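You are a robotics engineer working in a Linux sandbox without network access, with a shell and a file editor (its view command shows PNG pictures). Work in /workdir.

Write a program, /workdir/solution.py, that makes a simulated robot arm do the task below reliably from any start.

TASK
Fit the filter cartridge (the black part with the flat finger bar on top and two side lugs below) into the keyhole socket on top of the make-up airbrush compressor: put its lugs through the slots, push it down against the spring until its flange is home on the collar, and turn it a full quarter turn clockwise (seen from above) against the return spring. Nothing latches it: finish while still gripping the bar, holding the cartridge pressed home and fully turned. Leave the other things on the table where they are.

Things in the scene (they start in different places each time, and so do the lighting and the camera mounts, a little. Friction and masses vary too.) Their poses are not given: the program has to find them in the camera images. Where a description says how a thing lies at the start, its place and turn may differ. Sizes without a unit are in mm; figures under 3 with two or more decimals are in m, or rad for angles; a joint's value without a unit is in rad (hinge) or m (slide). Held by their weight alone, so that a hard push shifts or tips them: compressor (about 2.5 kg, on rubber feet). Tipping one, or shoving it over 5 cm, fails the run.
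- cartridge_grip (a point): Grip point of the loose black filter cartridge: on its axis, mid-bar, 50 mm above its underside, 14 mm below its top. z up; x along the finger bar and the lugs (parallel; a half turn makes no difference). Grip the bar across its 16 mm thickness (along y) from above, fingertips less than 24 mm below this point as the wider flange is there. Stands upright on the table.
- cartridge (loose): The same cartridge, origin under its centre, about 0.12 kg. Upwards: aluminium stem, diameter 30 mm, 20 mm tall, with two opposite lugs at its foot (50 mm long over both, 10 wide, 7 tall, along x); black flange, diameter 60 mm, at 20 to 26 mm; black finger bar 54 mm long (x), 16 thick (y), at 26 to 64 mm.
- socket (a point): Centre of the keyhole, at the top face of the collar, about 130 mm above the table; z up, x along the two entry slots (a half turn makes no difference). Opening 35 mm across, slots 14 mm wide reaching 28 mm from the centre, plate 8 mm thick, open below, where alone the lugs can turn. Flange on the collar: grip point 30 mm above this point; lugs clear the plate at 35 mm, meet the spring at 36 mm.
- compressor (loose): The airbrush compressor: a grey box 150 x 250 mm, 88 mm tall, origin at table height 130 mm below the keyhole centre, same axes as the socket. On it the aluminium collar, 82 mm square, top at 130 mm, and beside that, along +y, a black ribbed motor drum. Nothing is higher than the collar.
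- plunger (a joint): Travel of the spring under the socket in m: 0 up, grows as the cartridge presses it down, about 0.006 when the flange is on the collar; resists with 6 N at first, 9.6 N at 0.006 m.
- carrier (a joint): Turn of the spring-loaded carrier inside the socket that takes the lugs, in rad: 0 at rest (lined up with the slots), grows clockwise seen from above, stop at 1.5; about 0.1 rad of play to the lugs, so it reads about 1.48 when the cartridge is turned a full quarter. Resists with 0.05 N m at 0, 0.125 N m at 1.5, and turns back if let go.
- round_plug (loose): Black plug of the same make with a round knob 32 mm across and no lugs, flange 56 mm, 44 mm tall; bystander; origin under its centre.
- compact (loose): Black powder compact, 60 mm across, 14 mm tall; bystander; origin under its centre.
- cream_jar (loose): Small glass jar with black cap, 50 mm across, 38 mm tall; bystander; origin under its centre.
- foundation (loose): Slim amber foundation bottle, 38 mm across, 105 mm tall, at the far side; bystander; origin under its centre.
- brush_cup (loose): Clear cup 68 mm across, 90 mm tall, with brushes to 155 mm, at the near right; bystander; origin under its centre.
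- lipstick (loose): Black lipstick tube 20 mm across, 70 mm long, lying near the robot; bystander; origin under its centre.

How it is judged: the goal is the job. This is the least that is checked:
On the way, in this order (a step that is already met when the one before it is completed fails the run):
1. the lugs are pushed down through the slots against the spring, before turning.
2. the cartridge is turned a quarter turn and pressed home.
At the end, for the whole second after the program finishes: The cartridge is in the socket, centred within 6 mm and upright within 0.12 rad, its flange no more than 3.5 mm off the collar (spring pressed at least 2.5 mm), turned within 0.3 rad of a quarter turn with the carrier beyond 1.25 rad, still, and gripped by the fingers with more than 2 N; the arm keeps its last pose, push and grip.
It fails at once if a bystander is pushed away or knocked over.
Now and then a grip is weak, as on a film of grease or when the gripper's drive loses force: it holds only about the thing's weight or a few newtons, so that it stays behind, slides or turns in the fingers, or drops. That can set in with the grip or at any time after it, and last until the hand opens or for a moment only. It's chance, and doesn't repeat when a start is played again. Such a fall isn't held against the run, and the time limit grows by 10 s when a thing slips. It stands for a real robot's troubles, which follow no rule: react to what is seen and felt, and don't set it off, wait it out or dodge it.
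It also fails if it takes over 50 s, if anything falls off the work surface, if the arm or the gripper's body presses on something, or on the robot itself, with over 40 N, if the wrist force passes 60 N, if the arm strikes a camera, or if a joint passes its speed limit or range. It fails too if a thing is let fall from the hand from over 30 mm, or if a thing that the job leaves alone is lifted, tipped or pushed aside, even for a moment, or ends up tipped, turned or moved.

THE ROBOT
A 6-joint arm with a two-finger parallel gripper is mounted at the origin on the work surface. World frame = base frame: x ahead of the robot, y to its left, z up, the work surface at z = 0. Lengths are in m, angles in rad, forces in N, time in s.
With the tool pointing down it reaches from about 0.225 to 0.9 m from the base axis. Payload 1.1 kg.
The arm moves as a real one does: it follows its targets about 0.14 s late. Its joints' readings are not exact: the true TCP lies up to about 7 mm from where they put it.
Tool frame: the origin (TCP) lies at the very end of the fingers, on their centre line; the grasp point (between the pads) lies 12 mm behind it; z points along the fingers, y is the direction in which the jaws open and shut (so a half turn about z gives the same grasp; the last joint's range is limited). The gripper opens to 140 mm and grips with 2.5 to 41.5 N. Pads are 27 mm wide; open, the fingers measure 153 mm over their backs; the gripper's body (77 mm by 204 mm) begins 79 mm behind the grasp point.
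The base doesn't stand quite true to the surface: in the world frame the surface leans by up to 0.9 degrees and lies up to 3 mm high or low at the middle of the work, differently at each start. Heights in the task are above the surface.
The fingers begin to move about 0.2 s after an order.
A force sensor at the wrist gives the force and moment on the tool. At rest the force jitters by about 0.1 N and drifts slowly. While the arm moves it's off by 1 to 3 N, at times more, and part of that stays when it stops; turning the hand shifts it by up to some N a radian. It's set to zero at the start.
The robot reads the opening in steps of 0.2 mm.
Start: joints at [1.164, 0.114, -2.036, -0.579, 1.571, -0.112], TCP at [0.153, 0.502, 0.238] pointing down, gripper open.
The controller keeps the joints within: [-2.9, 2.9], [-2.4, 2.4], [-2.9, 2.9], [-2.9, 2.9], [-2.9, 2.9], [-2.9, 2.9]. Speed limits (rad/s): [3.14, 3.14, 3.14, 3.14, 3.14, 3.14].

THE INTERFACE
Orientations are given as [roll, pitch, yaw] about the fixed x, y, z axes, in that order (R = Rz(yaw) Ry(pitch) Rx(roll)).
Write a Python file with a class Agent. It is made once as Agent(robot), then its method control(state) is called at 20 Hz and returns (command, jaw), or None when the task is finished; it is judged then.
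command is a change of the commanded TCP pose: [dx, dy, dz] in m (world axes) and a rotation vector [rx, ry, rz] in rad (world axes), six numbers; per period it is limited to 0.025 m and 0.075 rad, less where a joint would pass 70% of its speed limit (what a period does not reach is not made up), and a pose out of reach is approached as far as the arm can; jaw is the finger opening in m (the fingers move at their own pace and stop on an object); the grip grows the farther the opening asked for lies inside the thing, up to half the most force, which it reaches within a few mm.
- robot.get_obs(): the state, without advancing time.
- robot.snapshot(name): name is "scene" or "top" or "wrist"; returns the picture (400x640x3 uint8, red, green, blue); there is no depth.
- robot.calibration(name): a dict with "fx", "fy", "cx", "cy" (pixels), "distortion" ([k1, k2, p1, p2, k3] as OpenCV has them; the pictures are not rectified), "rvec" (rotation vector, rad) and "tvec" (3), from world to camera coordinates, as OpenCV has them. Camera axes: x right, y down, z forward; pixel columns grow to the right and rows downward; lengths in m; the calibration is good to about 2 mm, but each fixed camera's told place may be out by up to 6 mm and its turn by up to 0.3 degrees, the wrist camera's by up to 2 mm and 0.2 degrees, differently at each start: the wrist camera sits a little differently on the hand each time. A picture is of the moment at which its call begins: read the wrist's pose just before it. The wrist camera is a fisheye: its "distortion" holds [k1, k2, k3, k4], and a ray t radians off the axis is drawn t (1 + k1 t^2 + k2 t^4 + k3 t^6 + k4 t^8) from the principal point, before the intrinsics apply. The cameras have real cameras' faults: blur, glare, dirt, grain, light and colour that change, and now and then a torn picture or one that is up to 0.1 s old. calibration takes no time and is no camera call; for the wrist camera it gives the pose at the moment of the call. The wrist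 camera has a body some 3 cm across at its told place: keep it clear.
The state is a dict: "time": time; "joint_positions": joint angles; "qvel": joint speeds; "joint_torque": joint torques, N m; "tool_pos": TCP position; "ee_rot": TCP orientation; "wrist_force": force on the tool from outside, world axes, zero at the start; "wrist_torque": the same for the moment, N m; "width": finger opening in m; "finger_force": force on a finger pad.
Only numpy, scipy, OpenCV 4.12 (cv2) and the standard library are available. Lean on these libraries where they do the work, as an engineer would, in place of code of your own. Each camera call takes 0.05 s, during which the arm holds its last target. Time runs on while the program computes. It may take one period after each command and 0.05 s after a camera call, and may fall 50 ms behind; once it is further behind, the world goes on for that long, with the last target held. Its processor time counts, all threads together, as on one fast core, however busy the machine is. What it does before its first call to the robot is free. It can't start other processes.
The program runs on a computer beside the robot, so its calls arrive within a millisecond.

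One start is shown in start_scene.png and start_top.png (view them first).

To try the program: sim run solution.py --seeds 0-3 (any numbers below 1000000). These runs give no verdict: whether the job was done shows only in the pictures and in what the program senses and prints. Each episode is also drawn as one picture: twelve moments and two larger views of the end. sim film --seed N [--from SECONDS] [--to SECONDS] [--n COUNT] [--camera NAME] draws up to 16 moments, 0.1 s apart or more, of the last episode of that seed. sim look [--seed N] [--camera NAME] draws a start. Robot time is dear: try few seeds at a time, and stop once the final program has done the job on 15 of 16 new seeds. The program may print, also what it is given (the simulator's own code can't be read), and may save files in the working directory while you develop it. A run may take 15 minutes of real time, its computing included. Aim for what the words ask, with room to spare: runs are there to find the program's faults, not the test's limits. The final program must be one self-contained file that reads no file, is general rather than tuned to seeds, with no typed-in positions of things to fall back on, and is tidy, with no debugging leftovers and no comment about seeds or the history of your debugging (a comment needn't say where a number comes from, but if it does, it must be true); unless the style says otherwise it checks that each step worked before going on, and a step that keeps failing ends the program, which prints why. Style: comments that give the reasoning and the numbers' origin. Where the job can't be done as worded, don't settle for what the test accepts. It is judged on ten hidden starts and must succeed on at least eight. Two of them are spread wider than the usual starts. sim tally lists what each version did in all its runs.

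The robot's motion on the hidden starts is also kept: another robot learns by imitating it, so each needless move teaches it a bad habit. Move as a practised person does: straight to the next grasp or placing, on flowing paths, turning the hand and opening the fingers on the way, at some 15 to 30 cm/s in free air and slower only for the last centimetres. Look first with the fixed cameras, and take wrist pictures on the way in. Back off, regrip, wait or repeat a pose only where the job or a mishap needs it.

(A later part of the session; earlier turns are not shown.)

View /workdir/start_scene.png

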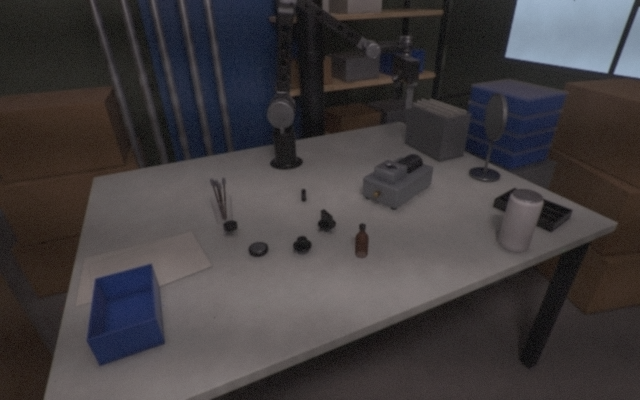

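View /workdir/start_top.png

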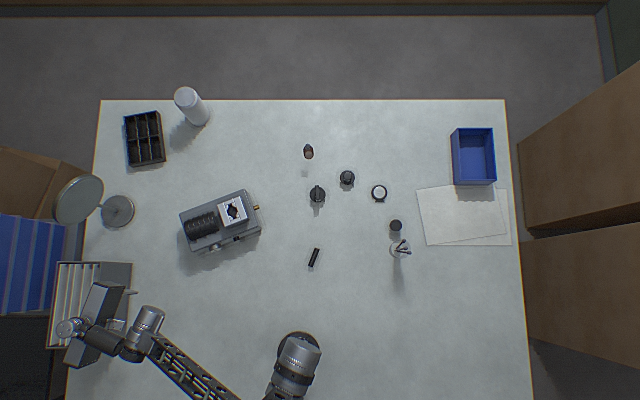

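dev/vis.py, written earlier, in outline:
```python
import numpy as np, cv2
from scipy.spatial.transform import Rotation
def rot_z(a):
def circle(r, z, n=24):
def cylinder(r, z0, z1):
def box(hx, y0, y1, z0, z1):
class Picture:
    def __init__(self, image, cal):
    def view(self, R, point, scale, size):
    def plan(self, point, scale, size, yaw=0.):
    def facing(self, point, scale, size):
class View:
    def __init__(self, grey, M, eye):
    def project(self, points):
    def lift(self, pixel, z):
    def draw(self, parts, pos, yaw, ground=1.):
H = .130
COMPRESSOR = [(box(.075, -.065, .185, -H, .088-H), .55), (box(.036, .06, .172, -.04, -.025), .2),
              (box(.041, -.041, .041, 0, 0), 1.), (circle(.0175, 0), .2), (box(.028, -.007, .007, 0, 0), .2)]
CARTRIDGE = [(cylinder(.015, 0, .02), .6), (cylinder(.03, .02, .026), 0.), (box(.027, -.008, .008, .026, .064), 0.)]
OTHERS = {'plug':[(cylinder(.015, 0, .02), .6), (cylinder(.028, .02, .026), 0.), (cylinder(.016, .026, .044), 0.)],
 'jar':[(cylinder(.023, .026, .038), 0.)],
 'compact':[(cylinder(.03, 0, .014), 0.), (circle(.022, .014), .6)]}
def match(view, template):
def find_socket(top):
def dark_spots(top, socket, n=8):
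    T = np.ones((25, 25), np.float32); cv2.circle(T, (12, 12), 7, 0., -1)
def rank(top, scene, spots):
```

```bash
cd /workdir; cat > dev/edge.py <<'E'
from vis import *
UP=np.array([0,0,1.])
def polygon_edges(corners, z, sign, step=.004):
    """corners anticlockwise; returns rows [x y z tx ty tz sign]"""
    rows=[]
    c=np.array(corners,float)
    for a,b in zip(c,np.roll(c,-1,0)):
        L=np.linalg.norm(b-a); n=max(1,int((L-.002)/step))
        for u in (np.arange(n)-(n-1)/2)*step/L+.5:
            rows.append([*(a+u*(b-a)),z,*((b-a)/L),0,sign])
    return np.array(rows)
q=[(.028,.007),(.01775,.007),(.007,.0175)]
half=q+[(-x,y) for x,y in q[::-1]]
KEY=half+[(-x,-y) for x,y in half]
sq=[(.041,.041),(-.041,.041),(-.041,-.041),(.041,-.041)]
SOCKET_EDGES=np.vstack([polygon_edges(sq,0,0,.006),polygon_edges(KEY,0,1,.003)])
BAR_EDGES=polygon_edges([(.027,.008),(-.027,.008),(-.027,-.008),(.027,-.008)],.0625,0,.004)
def rim_edges(eye,r=.03,z0=.02,z1=.026,n=60):
    p=circle(r,z1,n); out=p*[1,1,0]/r
    p[((eye-p)*out).sum(1)>0,2]=z0
    return np.c_[p,np.cross(UP,out),np.ones(n)]
def hand_parts(w):
    parts=[box(.057,-.1,.1,-.085,-.085)-[.043,0,0]]
    for s in (1,-1):
        parts.append(np.vstack([box(.014,w/2-.002,w/2+.008,.001,.001),box(.018,w/2-.002,w/2+.024,-.08,-.08)])*[1,s,1])
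    return parts
def mask(view,parts):
    m=np.zeros(view.grey.shape,np.uint8)
    for p in parts: cv2.fillConvexPoly(m,cv2.convexHull(np.round(view.project(p)).astype(np.int32)),1)
    return m
def trace(view,edges,pos,R,hidden):
    P=edges[:,:3]@R.T+pos; uv=view.project(P)
    t=view.project(P+.001*edges[:,3:6]@R.T)-uv; t/=np.linalg.norm(t,axis=1,keepdims=True)
    n=np.c_[-t[:,1],t[:,0]]
    ok=cv2.remap(hidden,*uv.T.astype(np.float32)[:,None],cv2.INTER_NEAREST,borderValue=1)[0]==0
    return P[ok],uv[ok],t[ok],n[ok],edges[ok,6]
def slopes(view):
    g=cv2.GaussianBlur(view.grey,(0,0),1.2)
    return np.dstack([cv2.Scharr(g,-1,1,0),cv2.Scharr(g,-1,0,1)])/32
def search(view,G,edges,pos,R,hidden,reach):
    P,uv,t,n,sign=trace(view,edges,pos,R,hidden)
    mag=np.linalg.norm(G,axis=2,keepdims=True); U=G/(mag+2*mag.mean())*(1-hidden[...,None])
    U=np.pad(U,((reach,reach),(reach,reach),(0,0)))
    acc=np.zeros((2*reach+1,)*2,np.float32)
    for (u,v),k,s in zip(np.round(uv).astype(int),n.astype(np.float32),sign):
        w=U[v:v+2*reach+1,u:u+2*reach+1]; e=w[...,0]*k[0]+w[...,1]*k[1]
        acc+= e if s else np.abs(e)
    _,m,_,l=cv2.minMaxLoc(acc)
    return view.lift(view.project(pos+UP*edges[0,2])+np.array(l)-reach,pos[2]+edges[0,2])-UP*edges[0,2], m/max(1,len(P))
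def refine(view,G,edges,pos,R,hidden,sig,dbg=None):
    x=np.zeros(6); pos0,R0=pos,R
    for reach in (6,4,3,3):
        P,uv,t,n,sign=trace(view,edges,pos,R,hidden)
        if len(P)<12: return None
        s=np.arange(-reach,reach+1)
        pts=(uv[:,None,None]+s[:,None,None]*n[:,None,None]+np.array([-2,0,2])[:,None]*t[:,None,None]).astype(np.float32)
        g=cv2.remap(G,pts.reshape(len(P),-1,2),None,cv2.INTER_LINEAR).reshape(pts.shape).mean(2)
        e=(g*n[:,None]).sum(2); e=np.where(sign[:,None]>0,e,np.abs(e))
        k=np.clip(np.argmax(e*(1-.5*(s/reach)**2),1),1,2*reach-1); i=np.arange(len(P))
        a,b,c=e[i,k-1],e[i,k],e[i,k+1]
        peak=(b>=a)&(b>=c)&(b>0)
        off=s[k]+np.where(peak,.5*(a-c)/np.minimum(a-2*b+c,-1e-6),0)
        w0=peak*b**2/(b**2+(.3*np.percentile(b,75))**2+1e-9)
        moves=[np.broadcast_to(d,P.shape) for d in np.eye(3)]+[np.cross(d,P-pos) for d in R.T]
        J=np.array([((view.project(P+1e-5*d)-uv)*n).sum(1)/1e-5 for d in moves]).T
        dx=np.zeros(6)
        for _ in range(4):
            w=w0/(1+((off-J@dx)/(reach/5))**2)
            A=J.T@(J*w[:,None])+np.diag(1/sig**2)
            dx=np.linalg.solve(A,J.T@(w*off)-x/sig**2)
        x+=dx; pos=pos0+x[:3]; R=R0@Rotation.from_rotvec(x[3:]).as_matrix()
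    res=off-J@dx; good=peak&(np.abs(res)<1.2)
    if dbg is not None: dbg.append((view,uv+off[:,None]*n,good,uv+(J@dx)[:,None]*n))
    return pos,R,good.mean(),np.sqrt(np.diag(np.linalg.inv(A))),good.sum()
def show(dbg,name,cols=6):
    T=[]
    for view,p,good,m in dbg:
        g=view.grey; im=cv2.cvtColor((255*np.clip(g/np.percentile(g,99),0,1)**.6).astype(np.uint8),8); k=2 if len(dbg)<=12 else 1.3
        im=cv2.resize(im,None,fx=k,fy=k,interpolation=cv2.INTER_CUBIC)
        for a,o in zip(p,good): cv2.circle(im,tuple(np.round(((a+.5)*k-.5)*16).astype(int).tolist()),16,(0,255,0) if o else (0,0,255),-1,16,4)
        T.append(im)
    while len(T)%cols: T.append(T[0]*0)
    cv2.imwrite(name,np.vstack([np.hstack(T[i:i+cols]) for i in range(0,len(T),cols)]))
E
cat > dev/t2.py <<'E'
import sys; sys.path.insert(0,'dev')
from edge import *
import pickle,time
cv2.setNumThreads(1); np.set_printoptions(precision=2,suppress=True,linewidth=200)
D1,D2,D3=[],[],[]
for f in ('89681','56298','40386'):
  d=pickle.load(open('data/w_%s.pkl'%f,'rb')); S,ys,C,yc=d['est']; print(f)
  for i,(tag,st,cal,im) in enumerate(d['shots']):
    t0=time.process_time()
    pic=Picture(im,cal); Rt=Rotation.from_euler('xyz',st['ee_rot']).as_matrix(); p=st['tool_pos']
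    hand=[h@Rt.T+p for h in hand_parts(st['width'])]
    if 5<=i<=13:
        v=pic.plan(C+UP*.026,.0005,(240,240)); G=slopes(v); hid=mask(v,hand); R=rot_z(yc)
        bar=mask(v,[box(.029,-.01,.01,.026,.064)@R.T+C])
        E=rim_edges(R.T@(pic.eye-C))
        c,m=search(v,G,E,C,R,hid,36)
        bar=mask(v,[box(.029,-.01,.01,.04,.064)@R.T+c])
        D=[]
        r=refine(v,G,E,c,R,hid|bar,np.array([.01,.01,.02,1e-4,1e-4,1e-4]),D)
        r2=refine(v,G,np.vstack([E,BAR_EDGES]),r[0],R,hid,np.array([.01,.01,.02,1e-4,1e-4,.1]),D1 if i%2 else None)
        print(' C',i,p*1e3,'%.2f'%m,(r[0]-C)*1e3,'%.2f'%r[2],r[3][:3]*1e3,'|',(r2[0]-C)*1e3,'%.3f %.2f'%(np.arctan2(r2[1][1,0],r2[1][0,0])-yc,r2[2]),'%.3f'%(time.process_time()-t0))
    held=f!='89681'
    if held and i>=14 and i%2==0:
        Rc=Rt@np.diag([1,-1,-1.]); c0=p+Rt@[0,0,.038]
        v=pic.plan(c0+UP*.026,.0005,(240,240)); G=slopes(v); hid=mask(v,hand)
        E=rim_edges(Rc.T@(pic.eye-c0)); c,m=search(v,G,E,c0,Rc,hid,24)
        bar=mask(v,[box(.029,-.01,.01,.04,.064)@Rc.T+c])
        r=refine(v,G,E,c,Rc,hid|bar,np.array([.01,.01,.02,1e-4,1e-4,1e-4]),D2 if i%8==0 else None)
        inh=Rt.T@(r[0]-p); print('   H',i,inh*1e3,'%.2f %.2f'%(m,r[2]),r[3][:3]*1e3)
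    if i>=25:
        if held: hand+=[h@(Rt@np.diag([1,-1,-1.])).T+p+Rt@inh for h in (cylinder(.0325,.02,.026),box(.029,-.01,.01,.026,.064))]
        v=pic.plan(S,.0005,(260,260)); G=slopes(v); hid=mask(v,hand); R=rot_z(ys)
        c,m=search(v,G,SOCKET_EDGES,S,R,hid,36)
        r=refine(v,G,SOCKET_EDGES,c,R,hid,np.array([.01,.01,.02,1e-4,1e-4,.1]),D3 if i in(27,30,32,35) else None)
        print(' S',i,p*1e3,'%.2f'%m,(r[0]-S)*1e3,'%.3f %.2f'%(np.arctan2(r[1][1,0],r[1][0,0])-ys,r[2]),r[3][:3]*1e3,r[4],'%.3f'%(time.process_time()-t0))
show(D1,'pics/t.png',5);show(D2,'pics/t2.png',2);show(D3,'pics/t3.png',4)
E
python3 dev/t2.py
```

View /workdir/pics/t3.png

View /workdir/pics/t.png

View /workdir/pics/t2.png

```text
89681
 C 5 [415.96 -92.93 246.18] 0.69 [ -9.4   -9.03 -11.96] 0.77 [0.19 0.61 1.64] | [-9.19 -8.3  -9.64] 0.017 0.42 0.014
 C 6 [ 443.5  -154.6   240.64] 0.70 [-9.68 -6.26 -9.42] 0.71 [0.22 0.34 1.55] | [-9.4  -5.9  -6.87] 0.012 0.48 0.012
 C 7 [ 466.46 -205.56  217.01] 0.67 [ -6.03 -11.77 -13.26] 0.81 [0.24 0.17 1.29] | [ -6.04 -11.76 -13.01] 0.040 0.54 0.012
 C 8 [ 475.82 -226.17  169.48] 0.73 [-10.52  -3.81  -6.45] 0.87 [0.26 0.12 0.98] | [-10.75  -3.74  -7.16] 0.051 0.67 0.011
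 C 9 [ 475.79 -226.79  122.28] 0.70 [-10.9   -4.01  -5.5 ] 0.81 [0.28 0.13 0.91] | [-10.98  -3.95  -5.71] 0.058 0.67 0.011
 C 10 [ 475.67 -226.71   84.51] 0.69 [-11.3   -4.21  -4.94] 0.83 [0.29 0.13 0.81] | [-11.2   -4.23  -4.65] -0.028 0.60 0.011
 C 11 [ 475.5  -226.61   57.41] 0.67 [-11.63  -4.39  -4.55] 0.91 [0.29 0.12 0.67] | [-11.67  -4.44  -4.81] 0.060 0.76 0.011
 C 12 [ 475.44 -226.54   42.28] 0.60 [-12.06  -4.52  -4.76] 0.95 [0.3  0.15 0.66] | [-11.97  -4.63  -4.83] 0.054 0.69 0.011
 C 13 [ 475.93 -226.72   39.28] 0.61 [-12.12  -4.54  -4.83] 0.89 [0.32 0.16 0.69] | [-12.13  -4.64  -5.11] 0.052 0.75 0.011
 S 25 [494.8  -90.45 268.97] 0.36 [-4.97 -4.88  7.37] 0.006 0.32 [0.17 1.13 1.22] 29 0.010
 S 26 [501.   -43.96 271.28] 0.37 [-5.22 -4.88  7.49] 0.005 0.30 [0.16 0.98 1.26] 28 0.010
 S 27 [507.08   1.48 271.66] 0.41 [-2.76  1.26  9.92] -0.001 0.43 [0.15 0.63 1.08] 40 0.010
 S 28 [512.48  44.86 269.84] 0.46 [-5.52 -4.24  6.97] 0.002 0.42 [0.17 0.5  1.12] 35 0.010
 S 29 [518.01  85.15 266.83] 0.53 [-3.6   7.92  5.59] -0.002 0.51 [0.17 0.37 0.98] 40 0.010
 S 30 [523.23 121.17 261.1 ] 0.52 [-6.09 -3.75  6.52] 0.008 0.52 [0.23 0.21 1.07] 34 0.010
 S 31 [528.08 148.7  248.64] 0.60 [-5.89 -3.72  7.06] 0.001 0.54 [0.23 0.14 1.18] 39 0.010
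 S 32 [528.7  154.05 224.16] 0.64 [-5.09 -3.43  4.71] -0.002 0.83 [0.21 0.13 0.99] 57 0.010
 S 33 [528.46 154.04 204.39] 0.58 [-5.78 -3.75  8.17] -0.002 0.86 [0.23 0.13 1.01] 55 0.010
 S 34 [528.17 153.96 192.27] 0.57 [-5.9  -3.73  7.99] -0.003 0.97 [0.23 0.13 0.94] 58 0.010
 S 35 [528.28 154.24 188.94] 0.56 [-6.07 -3.71  7.63] -0.003 0.86 [0.28 0.13 0.97] 51 0.011
 S 36 [528.28 154.24 188.93] 0.56 [-5.93 -3.75  7.82] -0.004 0.93 [0.24 0.13 0.94] 55 0.010
 S 37 [529.29 154.22 137.04] 0.48 [-5.96 -4.07  6.93] 0.001 0.73 [0.3  0.15 0.87] 35 0.010
56298
 C 5 [470.6  -97.53 247.1 ] 0.66 [  2.47 -17.07  -4.25] 0.62 [0.25 1.2  4.58] | [  2.37 -17.18  -4.96] 0.008 0.38 0.011
 C 6 [ 504.33 -160.85  242.66] 0.73 [  1.9  -15.33  -9.86] 0.88 [0.2  0.26 1.31] | [  2.09 -15.02  -8.2 ] -0.050 0.49 0.011
 C 7 [ 533.45 -215.22  222.28] 0.70 [  1.64 -13.04  -6.48] 0.92 [0.21 0.12 1.11] | [  1.76 -13.18  -5.57] -0.054 0.64 0.011
 C 8 [ 547.28 -241.11  175.82] 0.70 [  0.9  -12.21  -5.46] 0.96 [0.21 0.11 0.92] | [  0.99 -12.24  -5.19] -0.062 0.67 0.011
 C 9 [ 547.83 -242.43  126.66] 0.68 [  0.66 -12.33  -4.28] 0.81 [0.28 0.13 0.88] | [  0.79 -12.42  -3.9 ] -0.058 0.71 0.011
 C 10 [ 547.72 -242.37   87.14] 0.52 [  1.53 -12.94  -8.11] 0.80 [0.28 0.14 0.88] | [  1.27 -13.03  -8.1 ] -0.059 0.65 0.012
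 C 11 [ 547.74 -242.34   58.82] 0.55 [  0.02 -12.34  -3.61] 0.74 [0.28 0.2  0.94] | [  0.3  -12.66  -2.  ] -0.057 0.70 0.011
 C 12 [ 547.66 -242.22   42.73] 0.50 [ -0.08 -12.44  -3.28] 0.70 [0.29 0.22 1.02] | [  0.05 -12.7   -2.  ] -0.057 0.72 0.011
 C 13 [ 548.35 -241.95   39.87] 0.48 [ -0.09 -12.29  -3.78] 0.70 [0.31 0.24 1.01] | [ -0.22 -12.65  -2.4 ] -0.055 0.72 0.011
   H 14 [ 1.97 -2.39 39.23] 0.66 0.81 [0.29 0.19 1.51]
   H 16 [ 2.07 -2.42 39.37] 0.68 0.88 [0.28 0.19 1.49]
   H 18 [ 2.34 -2.27 39.69] 0.77 0.97 [0.24 0.17 1.32]
   H 20 [ 2.41 -2.22 39.75] 0.78 1.00 [0.24 0.17 1.3 ]
   H 22 [ 2.37 -2.24 40.28] 0.74 0.91 [0.32 0.21 1.73]
   H 24 [ 2.58 -2.18 39.57] 0.80 0.94 [0.26 0.15 1.38]
 S 25 [ 543.46 -111.91  269.33] 0.68 [  4.51 -10.27   2.87] -0.021 0.70 [0.2  0.47 0.72] 64 0.010
   H 26 [ 2.61 -2.17 39.44] 0.78 0.91 [0.26 0.16 1.44]
 S 26 [541.35 -65.91 271.51] 0.71 [  4.48 -10.54   3.12] -0.020 0.80 [0.17 0.33 0.62] 74 0.015
 S 27 [538.87 -20.87 270.94] 0.74 [  4.33 -10.72   3.25] -0.019 0.89 [0.15 0.24 0.58] 82 0.010
   H 28 [ 2.53 -2.12 39.54] 0.75 0.94 [0.26 0.17 1.37]
 S 28 [536.89  22.02 269.59] 0.74 [3.59 1.51 2.64] -0.018 0.86 [0.15 0.19 0.58] 79 0.015
 S 29 [535.25  61.85 267.38] 0.69 [  4.01 -10.96   3.01] -0.021 0.87 [0.16 0.14 0.71] 66 0.010
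   H 30 [ 2.55 -2.31 38.42] 0.63 0.69 [0.35 0.21 2.02]
 S 30 [533.89  97.38 261.34] 0.69 [  3.73 -11.03   2.86] -0.022 0.96 [0.16 0.13 0.92] 48 0.014
 S 31 [533.24 124.   247.97] 0.72 [  3.44 -11.22   1.95] -0.024 0.95 [0.15 0.17 1.01] 42 0.009
   H 32 [ 2.74 -2.34 37.17] 0.37 0.67 [0.53 0.48 3.57]
 S 32 [532.35 128.43 223.07] 0.66 [  3.28 -11.61   0.6 ] -0.025 0.98 [0.16 0.2  0.98] 40 0.014
 S 33 [532.31 128.44 204.03] 0.60 [  3.23 -11.48   1.91] -0.026 0.89 [0.2  0.23 1.11] 31 0.009
   H 34 [ 3.07 -2.57 34.11] 0.38 0.64 [0.52 0.41 3.34]
 S 34 [532.27 128.43 192.59] 0.59 [  3.18 -11.61   1.63] -0.026 0.86 [0.2  0.23 1.05] 30 0.015
 S 35 [532.49 128.72 189.49] 0.58 [  3.2  -11.55   1.96] -0.025 0.94 [0.2  0.23 1.03] 31 0.010
   H 36 [ 3.16 -2.59 34.19] 0.38 0.67 [0.49 0.38 3.27]
 S 36 [532.51 128.73 189.5 ] 0.58 [  3.24 -11.53   1.95] -0.025 0.97 [0.19 0.23 1.02] 32 0.015
 S 37 [535.82 129.24 168.89] 0.52 [ 7.87 -9.46  1.94] -0.026 0.93 [0.25 0.26 1.05] 27 0.009
40386
 C 5 [508.09 -19.05 246.73] 0.71 [ -7.02  -4.47 -10.21] 0.80 [0.15 0.24 1.25] | [ -6.96  -4.55 -10.41] 0.034 0.59 0.012
 C 6 [544.44 -72.21 240.03] 0.80 [-7.38 -1.76 -8.48] 1.00 [0.13 0.13 1.15] | [-7.37 -1.75 -8.02] 0.017 0.67 0.011
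 C 7 [ 573.99 -115.    213.64] 0.73 [-8.02 -0.04 -7.73] 0.98 [0.15 0.16 0.99] | [-7.98 -0.03 -7.47] -0.017 0.75 0.011
 C 8 [ 584.24 -129.82  165.67] 0.72 [-8.66  0.84 -7.65] 0.81 [0.2  0.22 0.98] | [-8.59  0.79 -7.14] -0.021 0.70 0.011
 C 9 [ 584.27 -130.14  120.05] 0.69 [-8.76  0.81 -6.6 ] 0.90 [0.2  0.22 0.82] | [-8.67  0.74 -5.97] -0.014 0.70 0.011
 C 10 [ 584.14 -130.1    83.47] 0.59 [-8.9   0.99 -6.07] 0.78 [0.21 0.28 0.85] | [-8.74  0.64 -4.82] -0.014 0.67 0.012
 C 11 [ 584.12 -130.08   57.24] 0.58 [-8.98  1.02 -5.47] 0.91 [0.2  0.29 0.77] | [-9.07  0.84 -4.93] -0.020 0.67 0.011
 C 12 [ 583.98 -129.98   42.36] 0.54 [-9.06  1.27 -5.54] 0.85 [0.21 0.35 0.85] | [-9.05  1.14 -5.29] 0.002 0.69 0.011
 C 13 [ 584.45 -130.06   39.81] 0.53 [-9.14  1.42 -5.86] 0.79 [0.22 0.39 0.91] | [-9.11  1.25 -5.51] 0.006 0.68 0.011
   H 14 [-5.99 -0.79 37.83] 0.61 0.85 [0.32 0.39 2.29]
   H 16 [-6.   -0.78 38.65] 0.62 0.81 [0.31 0.38 2.36]
   H 18 [-6.03 -0.69 39.87] 0.68 0.93 [0.31 0.37 2.1 ]
   H 20 [-5.85 -0.56 39.53] 0.72 1.00 [0.31 0.33 2.01]
   H 22 [-5.85 -0.52 39.7 ] 0.70 0.96 [0.35 0.35 2.21]
   H 24 [-5.69 -0.53 39.27] 0.71 0.93 [0.42 0.32 2.4 ]
 S 25 [593.68 -59.23 264.78] 0.61 [-7.82 -5.41  3.37] -0.021 0.47 [0.16 0.56 0.82] 43 0.011
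   H 26 [-6.42 -0.32 41.7 ] 0.59 0.96 [0.69 0.31 3.2 ]
 S 26 [598.48 -21.74 270.31] 0.64 [-8.38 -5.09  3.99] -0.021 0.55 [0.19 0.52 0.98] 47 0.015
 S 27 [603.4  15.2 271.4] 0.70 [-8.19  1.08  4.15] -0.019 0.64 [0.2  0.41 0.91] 52 0.010
   H 28 [-5.26 -0.69 35.89] 0.48 0.85 [0.58 0.3  3.03]
 S 28 [608.09  50.47 269.57] 0.58 [-9.27 -4.63  3.5 ] -0.019 0.74 [0.17 0.48 1.26] 42 0.015
 S 29 [612.27  83.2  265.46] 0.61 [-9.34 -4.93  6.4 ] -0.016 0.66 [0.2  0.52 1.8 ] 29 0.009
   H 30 [-5.81 -0.68 39.98] 0.53 0.67 [0.5  0.32 2.84]
 S 30 [616.51 111.77 257.23] 0.56 [-9.5  -4.83  6.59] -0.012 0.97 [0.18 0.2  1.06] 37 0.015
 S 31 [619.08 126.31 238.89] 0.65 [-9.38 -4.24  0.9 ] -0.012 0.87 [0.24 0.16 1.23] 39 0.010
   H 32 [-6.87 -0.43 40.15] 0.41 0.48 [1.14 0.34 4.42]
 S 32 [618.52 126.6  217.15] 0.55 [-9.76 -4.87  4.82] -0.012 0.86 [0.22 0.19 1.18] 37 0.015
 S 33 [618.36 126.59 201.42] 0.49 [-9.79 -4.87  4.95] -0.015 0.89 [0.22 0.2  1.09] 33 0.010
   H 34 [-5.78 -0.95 38.31] 0.43 0.74 [0.67 0.35 3.56]
 S 34 [618.28 126.58 191.98] 0.50 [-9.82 -4.9   4.72] -0.011 0.91 [0.23 0.2  1.08] 32 0.014
 S 35 [618.48 126.6  189.43] 0.48 [-9.85 -4.89  4.6 ] -0.011 0.91 [0.23 0.2  1.13] 32 0.009
   H 36 [-5.74 -0.93 38.  ] 0.43 0.70 [0.66 0.33 3.53]
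 S 36 [618.49 126.6  189.43] 0.48 [-9.82 -4.89  4.89] -0.014 0.94 [0.22 0.2  1.01] 33 0.014
 S 37 [621.43 127.11 172.2 ] 0.39 [-13.21 -12.81   4.82] -0.007 0.67 [0.31 0.18 1.15] 26 0.010
```

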